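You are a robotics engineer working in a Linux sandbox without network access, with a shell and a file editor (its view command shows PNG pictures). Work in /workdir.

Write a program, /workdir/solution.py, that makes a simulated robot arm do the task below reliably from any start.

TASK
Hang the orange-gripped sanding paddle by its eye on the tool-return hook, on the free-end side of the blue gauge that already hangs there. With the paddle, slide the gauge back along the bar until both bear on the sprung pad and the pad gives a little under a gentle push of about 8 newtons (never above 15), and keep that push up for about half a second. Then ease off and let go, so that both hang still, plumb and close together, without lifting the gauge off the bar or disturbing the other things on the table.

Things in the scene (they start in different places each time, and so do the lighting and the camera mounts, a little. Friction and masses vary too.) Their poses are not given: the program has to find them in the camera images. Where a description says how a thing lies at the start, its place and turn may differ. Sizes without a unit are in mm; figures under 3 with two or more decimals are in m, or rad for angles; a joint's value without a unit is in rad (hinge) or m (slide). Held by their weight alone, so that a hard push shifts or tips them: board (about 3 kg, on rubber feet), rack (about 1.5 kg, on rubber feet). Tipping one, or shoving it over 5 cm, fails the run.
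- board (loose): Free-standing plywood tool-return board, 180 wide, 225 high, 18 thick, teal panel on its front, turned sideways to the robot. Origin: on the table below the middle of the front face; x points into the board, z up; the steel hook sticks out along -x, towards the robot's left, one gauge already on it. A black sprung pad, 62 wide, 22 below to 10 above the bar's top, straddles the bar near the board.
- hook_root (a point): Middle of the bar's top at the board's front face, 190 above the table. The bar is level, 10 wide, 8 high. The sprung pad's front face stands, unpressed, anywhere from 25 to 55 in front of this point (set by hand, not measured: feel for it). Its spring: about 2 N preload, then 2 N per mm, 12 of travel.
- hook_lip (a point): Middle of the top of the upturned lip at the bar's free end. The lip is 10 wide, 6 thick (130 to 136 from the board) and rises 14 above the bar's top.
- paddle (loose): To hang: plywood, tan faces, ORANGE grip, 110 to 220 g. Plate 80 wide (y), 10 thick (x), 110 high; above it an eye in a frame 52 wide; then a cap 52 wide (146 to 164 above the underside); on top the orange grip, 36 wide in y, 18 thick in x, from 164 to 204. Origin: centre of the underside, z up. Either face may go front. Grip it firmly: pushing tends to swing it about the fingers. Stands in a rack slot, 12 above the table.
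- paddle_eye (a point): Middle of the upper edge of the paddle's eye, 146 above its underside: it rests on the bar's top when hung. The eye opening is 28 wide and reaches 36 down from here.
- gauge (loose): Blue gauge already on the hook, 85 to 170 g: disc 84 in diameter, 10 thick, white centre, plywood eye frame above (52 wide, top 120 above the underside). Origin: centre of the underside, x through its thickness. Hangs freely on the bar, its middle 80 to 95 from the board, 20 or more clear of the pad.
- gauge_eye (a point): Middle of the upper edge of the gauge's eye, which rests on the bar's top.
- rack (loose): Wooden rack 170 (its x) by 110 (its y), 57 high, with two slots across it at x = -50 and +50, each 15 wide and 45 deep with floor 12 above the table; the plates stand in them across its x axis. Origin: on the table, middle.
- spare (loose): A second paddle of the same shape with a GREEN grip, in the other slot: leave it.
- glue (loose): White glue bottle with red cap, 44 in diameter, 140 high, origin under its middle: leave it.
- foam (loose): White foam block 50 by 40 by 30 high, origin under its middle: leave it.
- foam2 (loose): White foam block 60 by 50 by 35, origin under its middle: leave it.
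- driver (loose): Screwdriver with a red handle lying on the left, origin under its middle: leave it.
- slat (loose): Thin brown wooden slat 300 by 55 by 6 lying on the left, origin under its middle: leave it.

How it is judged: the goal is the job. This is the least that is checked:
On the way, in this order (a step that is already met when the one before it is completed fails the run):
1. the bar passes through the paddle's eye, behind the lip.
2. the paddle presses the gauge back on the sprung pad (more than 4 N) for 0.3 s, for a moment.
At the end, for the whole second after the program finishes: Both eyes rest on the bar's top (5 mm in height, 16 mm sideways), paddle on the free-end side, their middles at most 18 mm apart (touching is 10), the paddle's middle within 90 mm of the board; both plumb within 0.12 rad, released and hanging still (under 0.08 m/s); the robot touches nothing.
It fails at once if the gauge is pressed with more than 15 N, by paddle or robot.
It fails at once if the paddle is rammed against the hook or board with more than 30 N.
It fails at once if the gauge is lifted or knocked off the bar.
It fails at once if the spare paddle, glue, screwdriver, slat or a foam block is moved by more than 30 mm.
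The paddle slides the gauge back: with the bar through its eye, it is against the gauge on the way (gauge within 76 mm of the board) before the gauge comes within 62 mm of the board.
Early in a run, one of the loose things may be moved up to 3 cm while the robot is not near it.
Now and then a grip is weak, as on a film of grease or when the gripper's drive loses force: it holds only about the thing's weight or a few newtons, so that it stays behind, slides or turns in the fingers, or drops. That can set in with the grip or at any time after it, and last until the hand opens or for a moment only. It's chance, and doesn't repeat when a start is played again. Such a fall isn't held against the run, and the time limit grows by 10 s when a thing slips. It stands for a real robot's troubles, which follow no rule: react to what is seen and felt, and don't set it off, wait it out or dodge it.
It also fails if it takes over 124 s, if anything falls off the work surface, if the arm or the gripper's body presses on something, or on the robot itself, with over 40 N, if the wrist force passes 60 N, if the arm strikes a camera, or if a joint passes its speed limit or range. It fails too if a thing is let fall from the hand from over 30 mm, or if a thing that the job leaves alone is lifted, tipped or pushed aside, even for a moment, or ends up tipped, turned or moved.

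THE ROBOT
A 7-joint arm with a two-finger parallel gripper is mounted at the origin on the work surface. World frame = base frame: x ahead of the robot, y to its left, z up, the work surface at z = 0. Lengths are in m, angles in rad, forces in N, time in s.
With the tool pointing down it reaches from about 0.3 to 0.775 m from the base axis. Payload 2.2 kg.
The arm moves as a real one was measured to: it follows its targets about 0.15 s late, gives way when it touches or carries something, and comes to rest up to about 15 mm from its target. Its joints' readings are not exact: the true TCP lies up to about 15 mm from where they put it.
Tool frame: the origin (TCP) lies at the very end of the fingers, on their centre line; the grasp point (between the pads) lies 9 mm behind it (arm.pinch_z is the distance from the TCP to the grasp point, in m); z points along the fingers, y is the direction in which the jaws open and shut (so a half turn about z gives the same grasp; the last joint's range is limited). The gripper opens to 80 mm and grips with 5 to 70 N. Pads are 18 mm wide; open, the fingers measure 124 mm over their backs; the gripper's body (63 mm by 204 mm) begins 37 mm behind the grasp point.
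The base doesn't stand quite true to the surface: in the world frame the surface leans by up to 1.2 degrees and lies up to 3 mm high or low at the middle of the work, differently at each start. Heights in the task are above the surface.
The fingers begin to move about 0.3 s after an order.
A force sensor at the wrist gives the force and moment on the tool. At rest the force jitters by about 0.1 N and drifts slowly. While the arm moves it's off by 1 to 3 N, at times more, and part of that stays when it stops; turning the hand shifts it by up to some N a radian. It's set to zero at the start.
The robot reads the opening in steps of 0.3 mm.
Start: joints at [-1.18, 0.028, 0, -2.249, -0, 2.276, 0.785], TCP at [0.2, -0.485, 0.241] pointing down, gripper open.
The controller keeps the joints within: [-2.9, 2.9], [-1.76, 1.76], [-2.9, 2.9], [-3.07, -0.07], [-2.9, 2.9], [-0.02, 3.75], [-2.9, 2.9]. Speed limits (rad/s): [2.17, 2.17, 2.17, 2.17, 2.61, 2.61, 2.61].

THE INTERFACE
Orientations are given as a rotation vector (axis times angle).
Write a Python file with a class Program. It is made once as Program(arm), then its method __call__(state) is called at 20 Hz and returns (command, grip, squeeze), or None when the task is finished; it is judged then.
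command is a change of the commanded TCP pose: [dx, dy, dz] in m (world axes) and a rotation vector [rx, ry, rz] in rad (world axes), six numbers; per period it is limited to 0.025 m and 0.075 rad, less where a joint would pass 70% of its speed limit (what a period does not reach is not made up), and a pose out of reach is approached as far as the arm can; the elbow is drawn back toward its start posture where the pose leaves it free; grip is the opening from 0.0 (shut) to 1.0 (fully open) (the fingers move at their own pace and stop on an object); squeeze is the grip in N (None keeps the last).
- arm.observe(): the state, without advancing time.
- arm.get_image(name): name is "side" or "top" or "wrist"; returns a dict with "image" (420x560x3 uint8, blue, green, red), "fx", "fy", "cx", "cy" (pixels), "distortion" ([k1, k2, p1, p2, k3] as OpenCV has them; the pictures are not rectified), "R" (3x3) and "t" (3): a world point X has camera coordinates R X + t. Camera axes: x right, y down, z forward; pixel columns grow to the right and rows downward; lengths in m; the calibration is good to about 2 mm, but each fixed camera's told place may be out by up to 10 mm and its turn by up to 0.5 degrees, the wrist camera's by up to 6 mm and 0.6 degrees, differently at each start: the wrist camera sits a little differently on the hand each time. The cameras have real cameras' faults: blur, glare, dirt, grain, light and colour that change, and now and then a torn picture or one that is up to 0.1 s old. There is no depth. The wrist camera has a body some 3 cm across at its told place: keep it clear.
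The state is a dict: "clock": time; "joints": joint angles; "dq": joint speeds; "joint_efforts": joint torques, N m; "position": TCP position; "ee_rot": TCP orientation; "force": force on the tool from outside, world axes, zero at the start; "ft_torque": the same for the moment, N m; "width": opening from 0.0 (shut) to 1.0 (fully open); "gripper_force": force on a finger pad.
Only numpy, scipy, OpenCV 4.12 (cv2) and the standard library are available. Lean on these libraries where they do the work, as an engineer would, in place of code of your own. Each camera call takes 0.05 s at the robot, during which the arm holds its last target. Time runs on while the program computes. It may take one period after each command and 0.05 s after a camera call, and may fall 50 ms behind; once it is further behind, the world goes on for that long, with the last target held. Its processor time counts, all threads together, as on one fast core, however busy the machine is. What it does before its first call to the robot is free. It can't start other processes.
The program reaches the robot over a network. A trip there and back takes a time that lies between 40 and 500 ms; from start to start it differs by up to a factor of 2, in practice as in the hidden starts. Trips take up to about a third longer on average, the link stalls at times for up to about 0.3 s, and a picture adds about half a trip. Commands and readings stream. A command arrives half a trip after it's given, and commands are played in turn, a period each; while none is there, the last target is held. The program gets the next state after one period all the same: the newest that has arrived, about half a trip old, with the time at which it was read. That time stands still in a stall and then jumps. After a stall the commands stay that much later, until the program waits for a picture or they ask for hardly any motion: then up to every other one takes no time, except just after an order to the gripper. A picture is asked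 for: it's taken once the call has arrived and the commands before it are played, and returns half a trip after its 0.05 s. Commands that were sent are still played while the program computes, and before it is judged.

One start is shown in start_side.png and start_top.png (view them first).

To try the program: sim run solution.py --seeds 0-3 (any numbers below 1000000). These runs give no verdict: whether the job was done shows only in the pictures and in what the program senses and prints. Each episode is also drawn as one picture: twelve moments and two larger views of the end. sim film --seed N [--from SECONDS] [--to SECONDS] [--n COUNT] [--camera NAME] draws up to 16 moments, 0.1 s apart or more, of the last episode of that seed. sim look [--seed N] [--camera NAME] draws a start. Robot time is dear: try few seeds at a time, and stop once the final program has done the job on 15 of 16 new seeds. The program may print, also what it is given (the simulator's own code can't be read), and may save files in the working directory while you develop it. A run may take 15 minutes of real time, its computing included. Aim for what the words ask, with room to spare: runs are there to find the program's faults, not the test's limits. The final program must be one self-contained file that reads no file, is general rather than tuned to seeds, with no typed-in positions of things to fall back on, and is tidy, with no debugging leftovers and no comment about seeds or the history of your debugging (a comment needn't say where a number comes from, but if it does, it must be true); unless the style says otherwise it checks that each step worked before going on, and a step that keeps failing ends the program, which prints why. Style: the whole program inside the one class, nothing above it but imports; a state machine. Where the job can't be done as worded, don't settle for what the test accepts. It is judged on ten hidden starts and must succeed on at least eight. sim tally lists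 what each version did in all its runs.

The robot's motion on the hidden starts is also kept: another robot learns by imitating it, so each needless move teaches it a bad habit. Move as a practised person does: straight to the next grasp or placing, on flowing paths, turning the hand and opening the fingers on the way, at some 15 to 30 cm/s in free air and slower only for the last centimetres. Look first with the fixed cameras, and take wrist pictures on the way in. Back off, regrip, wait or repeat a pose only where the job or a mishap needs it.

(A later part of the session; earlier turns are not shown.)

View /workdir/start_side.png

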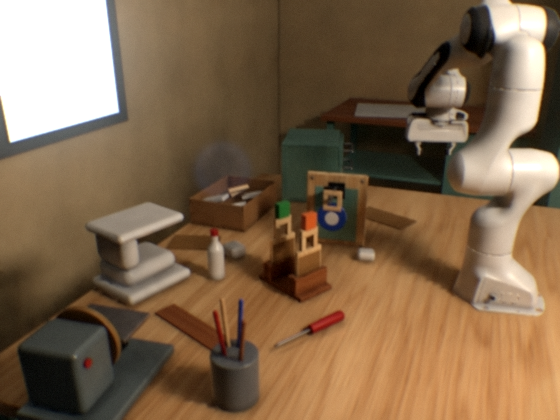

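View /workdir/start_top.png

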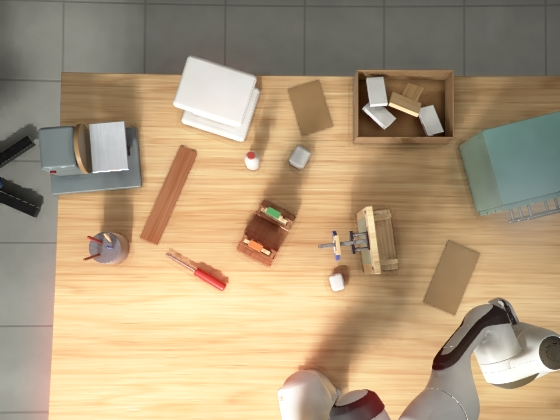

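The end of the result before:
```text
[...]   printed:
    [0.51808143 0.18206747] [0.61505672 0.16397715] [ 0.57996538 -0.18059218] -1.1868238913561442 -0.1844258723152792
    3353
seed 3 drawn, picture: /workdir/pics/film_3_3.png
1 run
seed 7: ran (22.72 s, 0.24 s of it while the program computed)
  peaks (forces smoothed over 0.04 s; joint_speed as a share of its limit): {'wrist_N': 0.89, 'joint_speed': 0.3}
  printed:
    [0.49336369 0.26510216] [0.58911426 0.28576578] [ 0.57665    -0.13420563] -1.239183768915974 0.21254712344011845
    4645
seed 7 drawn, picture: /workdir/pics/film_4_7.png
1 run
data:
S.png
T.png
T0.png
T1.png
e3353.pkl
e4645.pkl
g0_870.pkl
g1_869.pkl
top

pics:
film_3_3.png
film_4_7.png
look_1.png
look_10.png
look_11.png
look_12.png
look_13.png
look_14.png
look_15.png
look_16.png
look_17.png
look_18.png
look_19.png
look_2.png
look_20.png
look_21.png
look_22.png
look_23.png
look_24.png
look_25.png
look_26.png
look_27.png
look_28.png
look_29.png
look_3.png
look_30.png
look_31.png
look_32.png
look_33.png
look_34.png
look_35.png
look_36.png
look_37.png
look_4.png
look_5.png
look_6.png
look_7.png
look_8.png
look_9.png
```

```bash
cd /workdir; cat > dev/v1.py <<'E'
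import pickle,cv2,numpy as np
from scipy.spatial.transform import Rotation as Rot
np.set_printoptions(precision=4,suppress=True,linewidth=170)
for f in ('e3353','e4645'):
    log,pics=pickle.load(open(f'data/{f}.pkl','rb'))
    W=[p['image'] for p in pics if p['name']=='wrist']
    cv2.imwrite(f'data/{f}.png',np.vstack([np.hstack(W[0:3]),np.hstack(W[3:6]),np.hstack(W[6:8]+[pics[7]['image']])]))
    for p in pics:
        if p['name']!='wrist':continue
        a=p['after'];R=Rot.from_rotvec(a['ee_rot']).as_matrix();c=-p['R'].T@p['t']
        print(p['before']['clock'],a['clock'],R.T@(c-a['position']),Rot.from_matrix(R.T@p['R'].T).as_rotvec(),p['fx'],p['fy'],p['cx'],a['width'])
    if f=='e3353':
      for k in range(0,len(log),4):
        st,p,r=log[k]; print(k,round(st['clock'],2),p,((st['position']-p)*1000).round(1),((Rot.from_rotvec(st['ee_rot'])*Rot.from_rotvec(r).inv()).as_rotvec()*1000).round(0),st['force'].round(2),st['ft_torque'].round(2),round(st['width'],3))
E
python3 dev/v1.py
```

View /workdir/data/e3353.png

View /workdir/data/e4645.png

```text
0.0 1.5333 [ 0.0804 -0.0216 -0.092 ] [-0.2984 -0.2964  1.5522] 235.89999999999998 252.31499999999997 279.22 1.0017391304347827
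5.0333 5.5083 [ 0.0796 -0.0212 -0.0921] [-0.2987 -0.2963  1.5527] 235.89999999999998 252.31499999999997 279.22 1.0017391304347827
6.1167 6.5667 [ 0.0804 -0.0215 -0.092 ] [-0.2983 -0.2967  1.5522] 235.89999999999998 252.31499999999997 279.22 1.0017391304347827
8.1667 8.6833 [ 0.0804 -0.0215 -0.0921] [-0.2981 -0.2976  1.552 ] 235.89999999999998 252.31499999999997 279.22 0.751304347826087
12.4833 12.9417 [ 0.0803 -0.0217 -0.092 ] [-0.2985 -0.2963  1.5519] 235.89999999999998 252.31499999999997 279.22 0.449192546583851
15.3583 15.825 [ 0.0803 -0.0216 -0.092 ] [-0.2984 -0.2964  1.5521] 235.89999999999998 252.31499999999997 279.22 0.449192546583851
19.325 19.7917 [ 0.0804 -0.0216 -0.092 ] [-0.2984 -0.2963  1.5522] 235.89999999999998 252.31499999999997 279.22 0.449192546583851
21.7917 22.2583 [ 0.0802 -0.0218 -0.092 ] [-0.2984 -0.2964  1.5519] 235.89999999999998 252.31499999999997 279.22 0.449192546583851
0 0.0 [ 0.2    -0.4853  0.2396] [-0. -0. -0.] [ 0.  0. -0.] [0. 0. 0.] [-0.   -0.01 -0.01] 1.002
4 1.73 [ 0.2016 -0.4845  0.2407] [-1.6 -0.9 -1.2] [ 0.  0. -3.] [-0.   -0.02 -0.05] [-0.   -0.01 -0.  ] 1.002
8 1.93 [ 0.2086 -0.4805  0.2457] [-8.6 -4.8 -6.2] [  0.   0. -17.] [ 0.02 -0.01 -0.06] [ 0.   -0.   -0.01] 1.002
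12 2.13 [ 0.2233 -0.4716  0.256 ] [-23.4 -13.8 -16.5] [  0.   0. -47.] [-0.1  -0.02 -0.1 ] [-0.   -0.    0.01] 1.002
16 2.33 [ 0.2464 -0.4557  0.2715] [-43.  -28.5 -31.6] [ -0.  -0. -89.] [-0.25  0.15 -0.51] [ 0.    0.06 -0.01] 1.002
20 2.53 [ 0.2767 -0.4307  0.2904] [-59.3 -49.8 -44.5] [ -11.   -6. -128.] [-0.46 -0.59  0.14] [-0.02  0.03 -0.  ] 1.002
24 2.73 [ 0.3121 -0.3946  0.3102] [-74.  -74.3 -51. ] [ -16.  -10. -166.] [ 0.25 -0.12 -0.1 ] [0.   0.07 0.01] 1.002
28 2.93 [ 0.3499 -0.3462  0.3279] [ -83.1 -101.6  -49.8] [ -18.   -9. -195.] [-0.72 -0.66 -0.65] [-0.01  0.04  0.02] 1.002
32 3.13 [ 0.387  -0.2854  0.3408] [ -85.3 -130.6  -42.5] [ -19.   -7. -220.] [-0.82 -0.18 -0.26] [-0.02  0.04 -0.02] 1.002
36 3.33 [ 0.421  -0.214   0.3473] [ -80.3 -157.7  -29.3] [ -17.   -7. -236.] [ 0.47 -1.97 -0.26] [-0.01  0.02 -0.02] 1.002
40 3.53 [ 0.4501 -0.1358  0.347 ] [ -69.1 -179.3  -12. ] [ -12.   -6. -239.] [-0.67  0.4  -0.12] [-0.03  0.02 -0.01] 1.002
44 3.73 [ 0.4735 -0.056   0.3409] [ -55.1 -189.6    3.9] [  -9.   -5. -228.] [ 0.17 -0.96  1.17] [-0.02 -0.01 -0.01] 1.002
48 3.93 [0.491  0.0191 0.3311] [ -42.1 -185.7   15.9] [  -8.   -6. -204.] [0.55 0.6  1.18] [-0.03 -0.02  0.  ] 1.002
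52 4.13 [0.5033 0.0834 0.3203] [ -33.2 -167.5   23.7] [  -9.   -1. -170.] [ 1.09 -0.04 -0.88] [ 0.01 -0.02 -0.01] 1.002
56 4.33 [0.5112 0.1324 0.3107] [ -32.  -138.2   26.2] [ -15.    6. -130.] [-0.16 -1.22 -1.13] [0.06 0.   0.  ] 1.002
60 4.53 [0.5157 0.1637 0.3041] [ -26.7 -100.3   22.3] [ -5.   0. -90.] [-0.74  1.45 -0.68] [ 0.1  0.  -0. ] 1.002
64 4.73 [0.5176 0.1786 0.3008] [-19.3 -62.   15.3] [  3.   1. -49.] [ 0.36  0.77 -0.76] [ 0.06 -0.01 -0.  ] 1.002
68 4.93 [0.5181 0.182  0.3   ] [-12.8 -28.5   7.1] [  5.   5. -14.] [ 0.01  0.73 -0.91] [ 0.06 -0.01 -0.  ] 1.002
72 5.62 [0.5181 0.1821 0.3   ] [-5.2 -1.3 -0.1] [ 6. 11. 17.] [-0.04 -0.03 -0.24] [-0.   -0.02 -0.01] 1.002
76 5.82 [0.5181 0.1821 0.3   ] [-5.2 -1.3 -0.1] [ 6. 11. 17.] [ 0.03 -0.08 -0.16] [-0.   -0.01  0.01] 1.002
80 6.02 [0.5181 0.1821 0.3   ] [-5.1 -1.6 -0.1] [ 6. 11. 17.] [-0.07 -0.01 -0.3 ] [-0.01 -0.02 -0.  ] 1.002
84 6.67 [0.5181 0.1821 0.2976] [-5.1 -1.4  2.2] [ 5. 11. 17.] [-0.1   0.1  -0.05] [ 0.01 -0.02  0.01] 1.002
88 6.87 [0.5181 0.1821 0.2808] [-5.1 -1.5 19. ] [ 5. 11. 17.] [-0.12  0.07 -0.12] [-0.01 -0.01  0.01] 1.002
92 7.08 [0.5181 0.1821 0.259 ] [-5.  -1.6 40.6] [ 4. 11. 17.] [-0.13 -0.14  0.19] [-0.   -0.02 -0.01] 1.002
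96 7.28 [0.5181 0.1821 0.2501] [-4.3 -1.  42.2] [ 5. 17. 18.] [-0.13  0.05  0.53] [ 0.01 -0.02 -0.  ] 0.886
100 7.47 [0.5181 0.1821 0.25  ] [-3.4 -0.7 18.4] [ 6. 24. 18.] [ 0.41  0.34 -0.11] [-0.01 -0.03 -0.  ] 0.755
104 7.67 [0.5181 0.1821 0.25  ] [-2.4 -0.2  1.4] [ 7. 26. 18.] [-0.32 -0.29 -0.79] [ 0.02 -0.04  0.02] 0.751
108 7.88 [0.5181 0.1821 0.25  ] [-1.6  0.2 -0.2] [ 7. 23. 18.] [-0.12 -0.13  0.1 ] [ 0.01 -0.02  0.01] 0.751
112 8.07 [0.5181 0.1821 0.25  ] [-1.4  0.1 -0.4] [ 6. 23. 18.] [-0.07 -0.08 -0.11] [-0.01 -0.04 -0.  ] 0.751
116 8.78 [0.5181 0.1821 0.2524] [-1.1 -0.1 -3.4] [ 1. 21. 18.] [-0.2   0.09 -0.24] [ 0.02 -0.04  0.  ] 0.751
120 8.98 [0.5181 0.1821 0.2692] [ -1.1  -0.2 -20.2] [ 1. 21. 18.] [-0.09 -0.05 -0.32] [ 0.   -0.05  0.  ] 0.751
124 9.18 [0.5181 0.1821 0.291 ] [ -1.   -0.4 -42. ] [ 1. 21. 18.] [-0.11 -0.04 -0.36] [ 0.01 -0.03  0.01] 0.751
128 9.38 [0.5181 0.1821 0.2999] [  1.4   0.1 -44. ] [ 2.  7. 18.] [-0.81 -0.23 -1.21] [-0.01  0.02 -0.01] 0.751
132 9.57 [0.5181 0.1817 0.2999] [  5.3   1.2 -21.9] [  4. -19.  20.] [ 0.04 -0.45  0.56] [0.02 0.01 0.  ] 0.751
136 9.78 [0.5178 0.1782 0.2993] [ 4.1  3.7 -2.2] [ -1. -24.  39.] [-0.4   0.07  0.69] [0.01 0.04 0.01] 0.751
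140 9.97 [0.5171 0.1689 0.2978] [ 4.  12.5  0.6] [ -3. -22.  91.] [-0.19  0.02 -0.5 ] [ 0.03  0.04 -0.  ] 0.751
144 10.18 [0.516  0.1532 0.2951] [ 5.6 26.2  3.1] [ -5. -21. 176.] [-0.38  0.21 -0.2 ] [0.04 0.03 0.01] 0.656
148 10.38 [0.5144 0.1318 0.2915] [ 8.7 40.8  6.2] [ -7. -18. 265.] [-0.28  0.77 -0.03] [ 0.04  0.05 -0.  ] 0.461
152 10.57 [0.5125 0.1067 0.2872] [11.4 53.6  6.7] [-10.  -9. 344.] [-0.09  0.38 -0.57] [ 0.05  0.   -0.01] 0.449
156 10.78 [0.5106 0.0802 0.2828] [12.1 60.3  6.7] [-12.   3. 389.] [-0.65  0.81 -0.81] [ 0.06 -0.01  0.01] 0.449
160 10.97 [0.5087 0.0551 0.2785] [10.6 62.1  8. ] [-14.  13. 407.] [ 0.41  0.15 -0.02] [ 0.05 -0.02  0.02] 0.449
164 11.18 [0.5072 0.0337 0.2749] [ 7.9 54.7  7.6] [-13.  25. 376.] [ 0.4   1.1  -0.59] [ 0.04 -0.05 -0.  ] 0.449
168 11.38 [0.506  0.018  0.2722] [ 6.1 44.2  6. ] [-12.  31. 318.] [0.19 0.3  0.29] [ 0.03 -0.04  0.01] 0.449
172 11.58 [0.5053 0.0087 0.2707] [ 4.6 30.5  3.5] [-11.  31. 237.] [-0.32  0.21  0.25] [ 0.02 -0.06 -0.01] 0.449
176 11.78 [0.5051 0.0052 0.2701] [ 3.2 16.3  1.1] [-11.  31. 150.] [-0.67 -0.24 -0.67] [ 0.03 -0.07 -0.01] 0.449
180 11.98 [0.505  0.0048 0.27  ] [ 2.1  5.4 -0.8] [-11.  30.  78.] [ 0.1   0.21 -0.62] [ 0.01 -0.07 -0.01] 0.449
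184 12.18 [0.505  0.0048 0.27  ] [ 1.6  0.4 -1.7] [-11.  30.  41.] [ 0.01 -0.16 -0.03] [ 0.02 -0.08 -0.01] 0.449
188 12.38 [0.505  0.0048 0.27  ] [ 1.5 -0.6 -1.9] [-11.  29.  28.] [-0.12 -0.   -0.23] [ 0.03 -0.06 -0.  ] 0.449
192 13.96 [0.5054 0.004  0.2693] [ 1.1 -0.1 -1.2] [-11.  29.  25.] [-0.04  0.07 -0.23] [ 0.03 -0.06 -0.01] 0.449
196 14.15 [ 0.5081 -0.0028  0.2641] [-1.6  6.6  4.1] [-11.  29.  25.] [-0.05  0.03 -0.29] [ 0.03 -0.07 -0.  ] 0.449
200 14.36 [ 0.5128 -0.0144  0.2552] [-6.3 18.1 12.9] [-11.  29.  25.] [-0.06  0.14 -0.16] [ 0.03 -0.07  0.  ] 0.449
204 14.55 [ 0.5168 -0.0242  0.2476] [-10.4  24.6  19.2] [-11.  27.  18.] [-0.12  0.31 -0.09] [ 0.06 -0.06 -0.  ] 0.449
208 14.76 [ 0.5181 -0.0276  0.245 ] [-10.9  17.8  16.3] [-11.  21.  -2.] [-0.26  0.81  0.21] [ 0.04 -0.04  0.  ] 0.449
212 14.96 [ 0.5182 -0.0276  0.245 ] [-7.4  6.5  6. ] [-11.  20. -12.] [ 0.02  0.23 -0.45] [ 0.01 -0.08  0.01] 0.449
216 15.16 [ 0.5182 -0.0276  0.245 ] [-5.4  0.8 -0.4] [-11.  19. -13.] [ 0.24 -0.21 -0.03] [ 0.   -0.04  0.01] 0.449
220 15.36 [ 0.5182 -0.0276  0.245 ] [-5.1  0.4 -0.6] [-11.  18. -13.] [-0.01  0.11 -0.04] [ 0.03 -0.06  0.  ] 0.449
224 16.02 [ 0.5182 -0.0278  0.245 ] [-5.1  0.4 -0.6] [-11.  18. -13.] [-0.03 -0.09 -0.11] [ 0.02 -0.06  0.  ] 0.449
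228 16.22 [ 0.5186 -0.0286  0.245 ] [-5.4  1.2 -0.6] [-11.  18. -13.] [ 0.03 -0.01 -0.07] [ 0.03 -0.05  0.01] 0.449
232 16.43 [ 0.5192 -0.0303  0.245 ] [-6.1  2.7 -0.6] [-11.  18. -13.] [-0.1  -0.12 -0.18] [ 0.02 -0.07 -0.01] 0.449
236 16.62 [ 0.5203 -0.0329  0.245 ] [-7.2  4.6 -0.6] [-11.  18. -13.] [-0.06  0.08 -0.12] [ 0.02 -0.06  0.  ] 0.449
240 16.82 [ 0.5217 -0.0363  0.245 ] [-8.4  6.7 -0.4] [-11.  17. -13.] [-0.12 -0.06 -0.31] [ 0.03 -0.05  0.01] 0.449
244 17.02 [ 0.5233 -0.0405  0.245 ] [-9.6  8.5  0.2] [-11.  16. -13.] [ 0.07  0.03 -0.13] [ 0.03 -0.05  0.01] 0.449
248 17.23 [ 0.5252 -0.045   0.245 ] [-10.6   9.9   0.6] [-11.  15. -13.] [ 0.22  0.06 -0.26] [ 0.02 -0.04  0.  ] 0.449
252 17.43 [ 0.527  -0.0496  0.245 ] [-10.8  10.6   0.5] [-12.  14. -13.] [-0.31 -0.08 -0.35] [ 0.02 -0.03  0.01] 0.449
256 17.62 [ 0.5288 -0.054   0.245 ] [-10.6  10.6   0.4] [-12.  13. -13.] [-0.2  -0.05 -0.31] [ 0.01 -0.07 -0.  ] 0.449
260 17.82 [ 0.5304 -0.0578  0.245 ] [-10.1   9.9   0.4] [-12.  12. -13.] [-0.28  0.5  -0.47] [ 0.01 -0.05  0.02] 0.449
264 18.02 [ 0.5316 -0.0609  0.245 ] [-9.4  8.5  0.3] [-12.  11. -13.] [ 0.   -0.21 -0.04] [ 0.02 -0.05  0.  ] 0.449
268 18.22 [ 0.5325 -0.063   0.245 ] [-8.4  6.8  0.3] [-13.  10. -13.] [ 0.38 -0.32 -0.03] [ 0.02 -0.02 -0.  ] 0.449
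272 18.43 [ 0.5329 -0.0642  0.245 ] [-7.3  4.5  0.2] [-13.  10. -13.] [-0.15 -0.02 -0.2 ] [ 0.04 -0.04 -0.01] 0.449
276 18.62 [ 0.5331 -0.0647  0.245 ] [-6.3  2.4  0.1] [-13.   9. -12.] [ 0.14  0.12 -0.13] [ 0.01 -0.04  0.01] 0.449
280 18.82 [ 0.5331 -0.0647  0.245 ] [-5.5  0.8  0. ] [-13.   9. -12.] [ 0.04  0.02 -0.24] [ 0.03 -0.05  0.01] 0.449
284 19.02 [ 0.5331 -0.0647  0.245 ] [-5.1 -0.1  0. ] [-13.   8. -12.] [ 0.11 -0.03 -0.13] [ 0.04 -0.03 -0.01] 0.449
288 19.23 [ 0.5331 -0.0647  0.245 ] [-5.  -0.3 -0. ] [-13.   8. -12.] [-0.08 -0.03 -0.29] [ 0.02 -0.05 -0.  ] 0.449
292 19.89 [ 0.5334 -0.0653  0.2456] [-5.2  0.4 -0.6] [-13.   8. -12.] [-0.01 -0.07 -0.14] [ 0.03 -0.03  0.01] 0.449
296 20.09 [ 0.5356 -0.0707  0.2506] [-7.4  5.8 -5.6] [-13.   8. -12.] [-0.02  0.08 -0.07] [ 0.02 -0.05 -0.01] 0.449
300 20.29 [ 0.5405 -0.0829  0.262 ] [-12.3  17.9 -16.9] [-13.   8. -12.] [-0.11  0.18 -0.4 ] [ 0.02 -0.04 -0.01] 0.449
304 20.48 [ 0.5472 -0.0995  0.2775] [-17.2  31.9 -30.2] [-14.   3. -13.] [-0.19  0.19 -0.19] [ 0.06 -0.01 -0.01] 0.449
308 20.69 [ 0.5539 -0.116   0.293 ] [-17.4  38.4 -36.8] [-16. -16. -13.] [-0.8  -0.39 -0.58] [ 0.05 -0.02 -0.  ] 0.449
312 20.89 [ 0.5588 -0.1282  0.3044] [-15.9  35.1 -33.5] [-19. -25. -13.] [0.12 0.11 0.54] [0.06 0.01 0.01] 0.449
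316 21.08 [ 0.561  -0.1336  0.3094] [-11.9  23.5 -22.4] [-21. -26. -14.] [-0.54 -0.06 -0.  ] [0.04 0.01 0.01] 0.449
320 21.29 [ 0.5612 -0.1342  0.31  ] [-6.   9.  -9.2] [-23. -24. -13.] [ 0.   -0.08  0.1 ] [ 0.01 -0.   -0.01] 0.449
324 21.48 [ 0.5612 -0.1342  0.31  ] [-2.2  1.3 -2.4] [-23. -21. -12.] [ 0.54  0.2  -0.02] [ 0.01 -0.01  0.  ] 0.449
328 21.69 [ 0.5612 -0.1342  0.31  ] [-0.7 -0.7 -1.2] [-23. -18. -12.] [ 0.09  0.11 -0.05] [ 0.05  0.01 -0.02] 0.449
0.0 1.225 [ 0.0804 -0.0216 -0.092 ] [-0.2984 -0.2964  1.5522] 235.89999999999998 252.31499999999997 279.22 1.0017391304347827
4.7167 5.1083 [ 0.0793 -0.0212 -0.0921] [-0.2987 -0.2967  1.5527] 235.89999999999998 252.31499999999997 279.22 1.0017391304347827
5.7083 6.0667 [ 0.0803 -0.0216 -0.0921] [-0.2978 -0.2973  1.5519] 235.89999999999998 252.31499999999997 279.22 1.0017391304347827
7.675 8.0417 [ 0.0804 -0.0216 -0.0922] [-0.2977 -0.2978  1.5519] 235.89999999999998 252.31499999999997 279.22 0.751304347826087
11.8417 12.4333 [ 0.0802 -0.0217 -0.092 ] [-0.2984 -0.2962  1.5517] 235.89999999999998 252.31499999999997 279.22 0.449192546583851
14.6667 15.0417 [ 0.0803 -0.0216 -0.092 ] [-0.2984 -0.2964  1.5521] 235.89999999999998 252.31499999999997 279.22 0.449192546583851
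18.5417 18.95 [ 0.0804 -0.0216 -0.092 ] [-0.2984 -0.2963  1.5522] 235.89999999999998 252.31499999999997 279.22 0.449192546583851
20.95 21.325 [ 0.0802 -0.0217 -0.092 ] [-0.2984 -0.2964  1.552 ] 235.89999999999998 252.31499999999997 279.22 0.449192546583851
```

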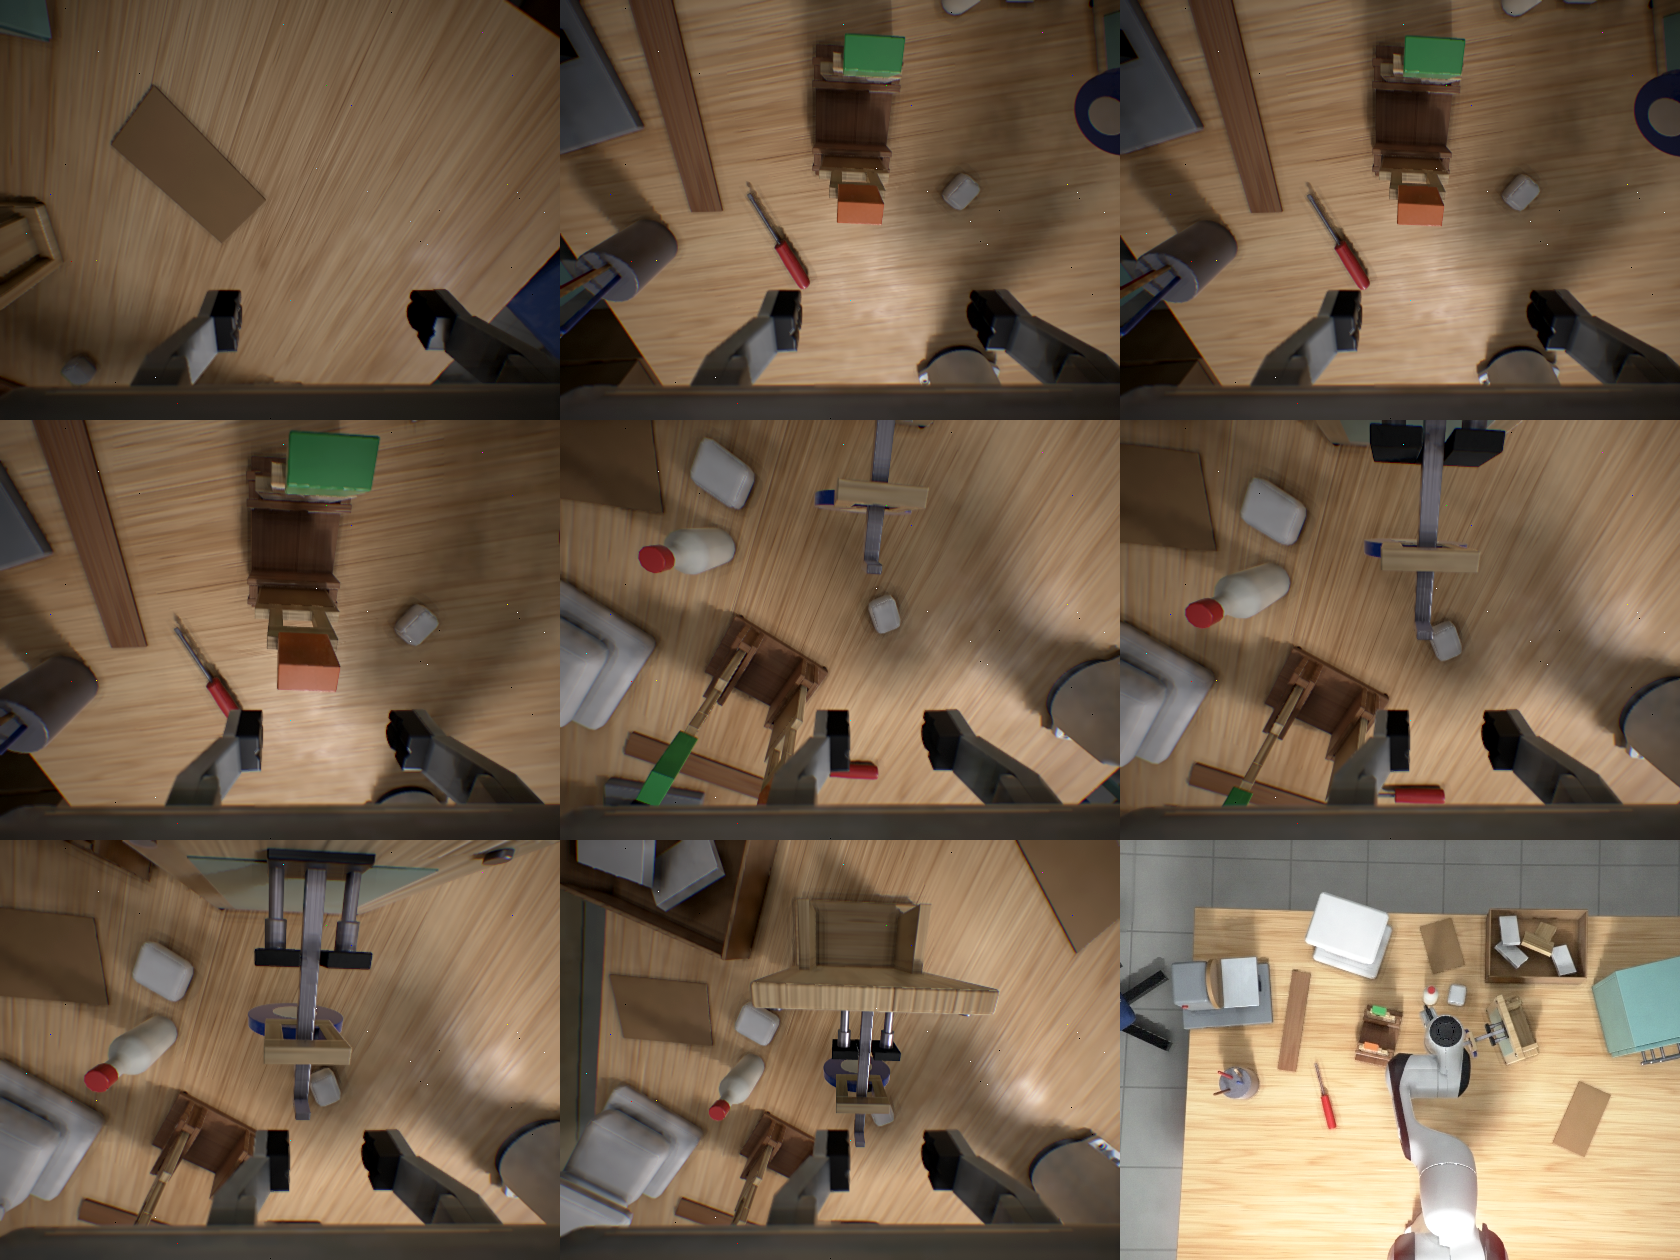

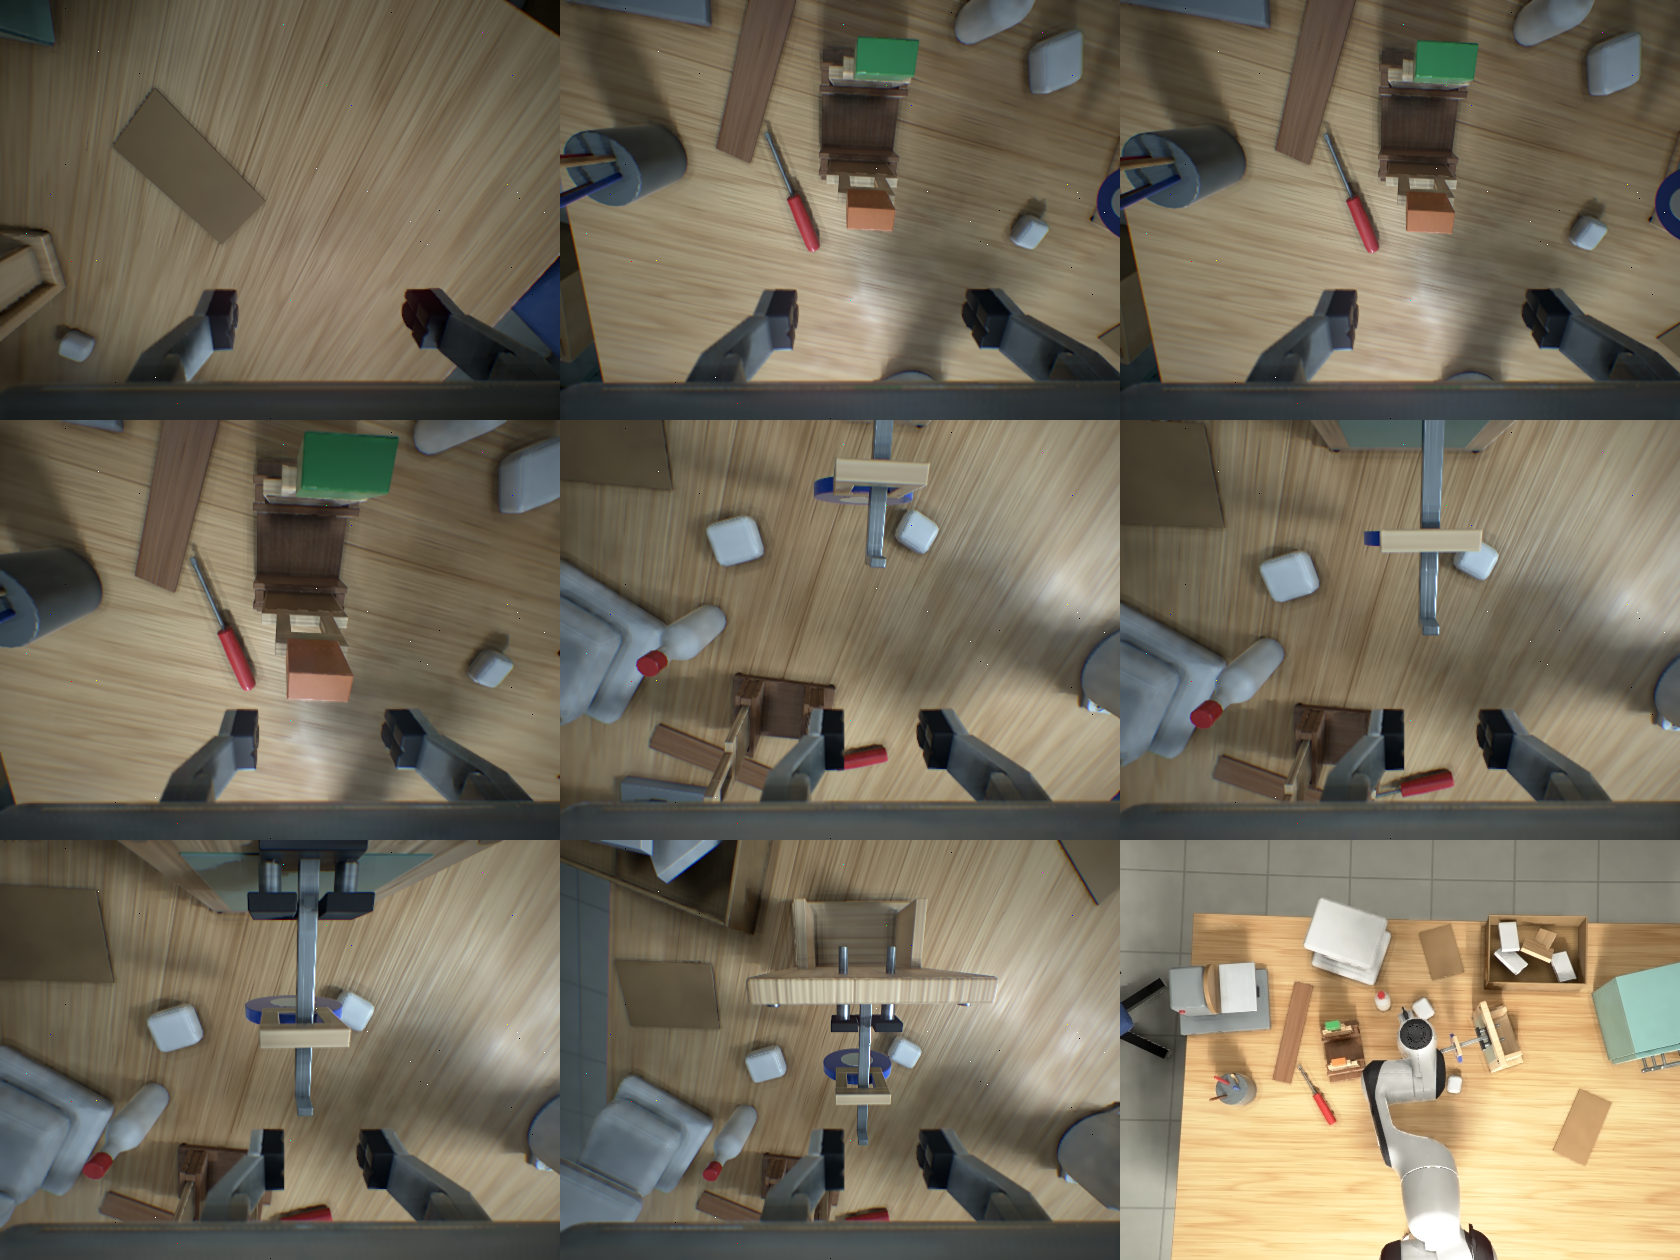

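```bash
cd /workdir; cat > dev/kin.py <<'E'
import numpy as np
from scipy.spatial.transform import Rotation as Rot
DH=[(0,.333,0),(0,0,-np.pi/2),(0,.316,np.pi/2),(.0825,0,np.pi/2),(-.0825,.384,-np.pi/2),(0,0,np.pi/2),(.088,0,np.pi/2)]
def fk(q,L=.107+.1122):
    T=np.eye(4);Z=[];O=[]
    for (a,d,al),t in zip(DH,q):
        ca,sa,c,s=np.cos(al),np.sin(al),np.cos(t),np.sin(t)
        T=T@np.array([[c,-s,0,a],[s*ca,c*ca,-sa,-sa*d],[s*sa,c*sa,ca,ca*d],[0,0,0,1]]);Z.append(T[:3,2]);O.append(T[:3,3])
    p=T[:3,3]+L*T[:3,2];R=T[:3,:3]@Rot.from_euler('z',-np.pi/4).as_matrix()
    Z=np.array(Z);J=np.vstack([np.cross(Z,p-np.array(O)).T,Z.T]);return p,R,J
Q0=np.array([-1.18,.028,0,-2.249,0,2.276,.785])
def ik(q,p,R,ns=.1,n=3):
    for i in range(n):
        a,B,J=fk(q);e=np.r_[p-a,Rot.from_matrix(R@B.T).as_rotvec()];P=np.linalg.pinv(J)
        q=q+P@e+(ns*(np.eye(7)-P@J)@(Q0-q) if i==0 else 0)
    return q
E
cat > dev/v2.py <<'E'
import pickle,cv2,sys;sys.path.insert(0,'dev')
from kin import *
np.set_printoptions(precision=4,suppress=True,linewidth=170)
for f in ('e3353','e4645'):
    log,pics=pickle.load(open(f'data/{f}.pkl','rb'))
    for k in (0,100,200,320):
        st=log[k][0];p,R,J=fk(st['joints']);print(p-st['position'],(Rot.from_matrix(R)*Rot.from_rotvec(st['ee_rot']).inv()).as_rotvec())
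    q=log[0][0]['joints'].copy();Q=[]
    for st,p,r in log: q=ik(q,p,Rot.from_rotvec(r).as_matrix());Q.append(q)
    Q=np.array(Q);M=np.array([l[0]['joints'] for l in log])
    img=np.full((7*140,1340,3),255,np.uint8)
    D=10 if f=='e3353' else 9
    for j in range(7):
        e=np.roll(Q[:,j],D)-M[:,j];v=np.roll(np.gradient(Q[:,j])*20,D)
        cv2.line(img,(0,70+140*j),(1340,70+140*j),(180,)*3)
        for y in(-40,40):cv2.line(img,(0,70+140*j+y),(1340,70+140*j+y),(230,)*3)
        for y,c in((e*2000,(0,0,255)),(v*200,(255,0,0))):
            cv2.polylines(img,[np.c_[np.arange(len(e))*4,70+140*j-np.clip(y,-69,69)].astype(np.int32)],False,c)
    cv2.imwrite(f'data/j{f}.png',img)
    for k in (80,112,190,220,288,329):print(k,((Q[k]-M[k])*1000).round(1),M[k])
E
python3 dev/v2.py
```

View /workdir/data/je3353.png

```text
[-0. -0.  0.] [ 0. -0.  0.]
[ 0. -0. -0.] [ 0. -0.  0.]
[ 0. -0.  0.] [0. 0. 0.]
[-0. -0.  0.] [-0.  0.  0.]
80 [-275.3   17.8  281.6   11.8  -28.1    7.2   37.2] [-0.1349  0.0138  0.4721 -2.1026  0.0029  2.1064  1.2889]
112 [-423.3   15.5  432.9  -11.5  -73.1   22.4   71.1] [ 0.0631  0.0919  0.2767 -2.1416 -0.0156  2.2105  1.2999]
190 [-691.2  -38.9  681.1  -27.    80.2   33.5  -33.6] [ 0.0499 -0.0473 -0.0378 -2.2568 -0.0156  2.1802  1.9674]
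220 [-618.9    5.5  615.5    3.    11.4   19.4  -23.2] [-0.0011  0.0005 -0.0484 -2.2691 -0.0156  2.2517  1.9453]
288 [-537.2   17.7  539.3   11.8  -22.6    5.1    3.1] [-0.071   0.045  -0.0477 -2.2141 -0.0156  2.2522  1.8759]
329 [-469.6   21.1  480.2   25.2  -32.8  -35.5   11.8] [-0.1741  0.083  -0.0583 -1.9974 -0.0156  2.1022  1.7596]
[-0. -0. -0.] [ 0. -0.  0.]
[ 0. -0. -0.] [ 0. -0.  0.]
[ 0. -0. -0.] [0. 0. 0.]
[-0. -0.  0.] [-0.  0.  0.]
80 [-296.    28.1  307.3   13.5  -48.8   -1.2   50.4] [-0.0103  0.0512  0.5075 -2.0641 -0.0182  2.1053  1.0635]
112 [-462.8   29.3  477.9   -9.7 -105.2   15.4   93.5] [ 0.2075  0.1255  0.2899 -2.1025 -0.0295  2.2042  1.0675]
190 [-744.9  -33.5  736.6  -27.6   66.9   35.6  -20.2] [ 0.1647 -0.0207 -0.0549 -2.2246 -0.0243  2.1741  2.1202]
220 [-663.     2.6  660.7   -6.3    7.9   26.7  -17.6] [ 0.1042  0.0186 -0.0588 -2.2442 -0.0236  2.2412  2.0952]
288 [-581.3   18.5  583.     9.7  -16.6   12.     1.1] [ 0.024   0.0429 -0.0513 -2.2151 -0.0236  2.2459  2.0225]
329 [-530.1   19.5  536.6   24.4  -14.7  -34.     1.6] [-0.0858  0.0543 -0.0647 -2.0345 -0.0236  2.1095  1.8964]
```

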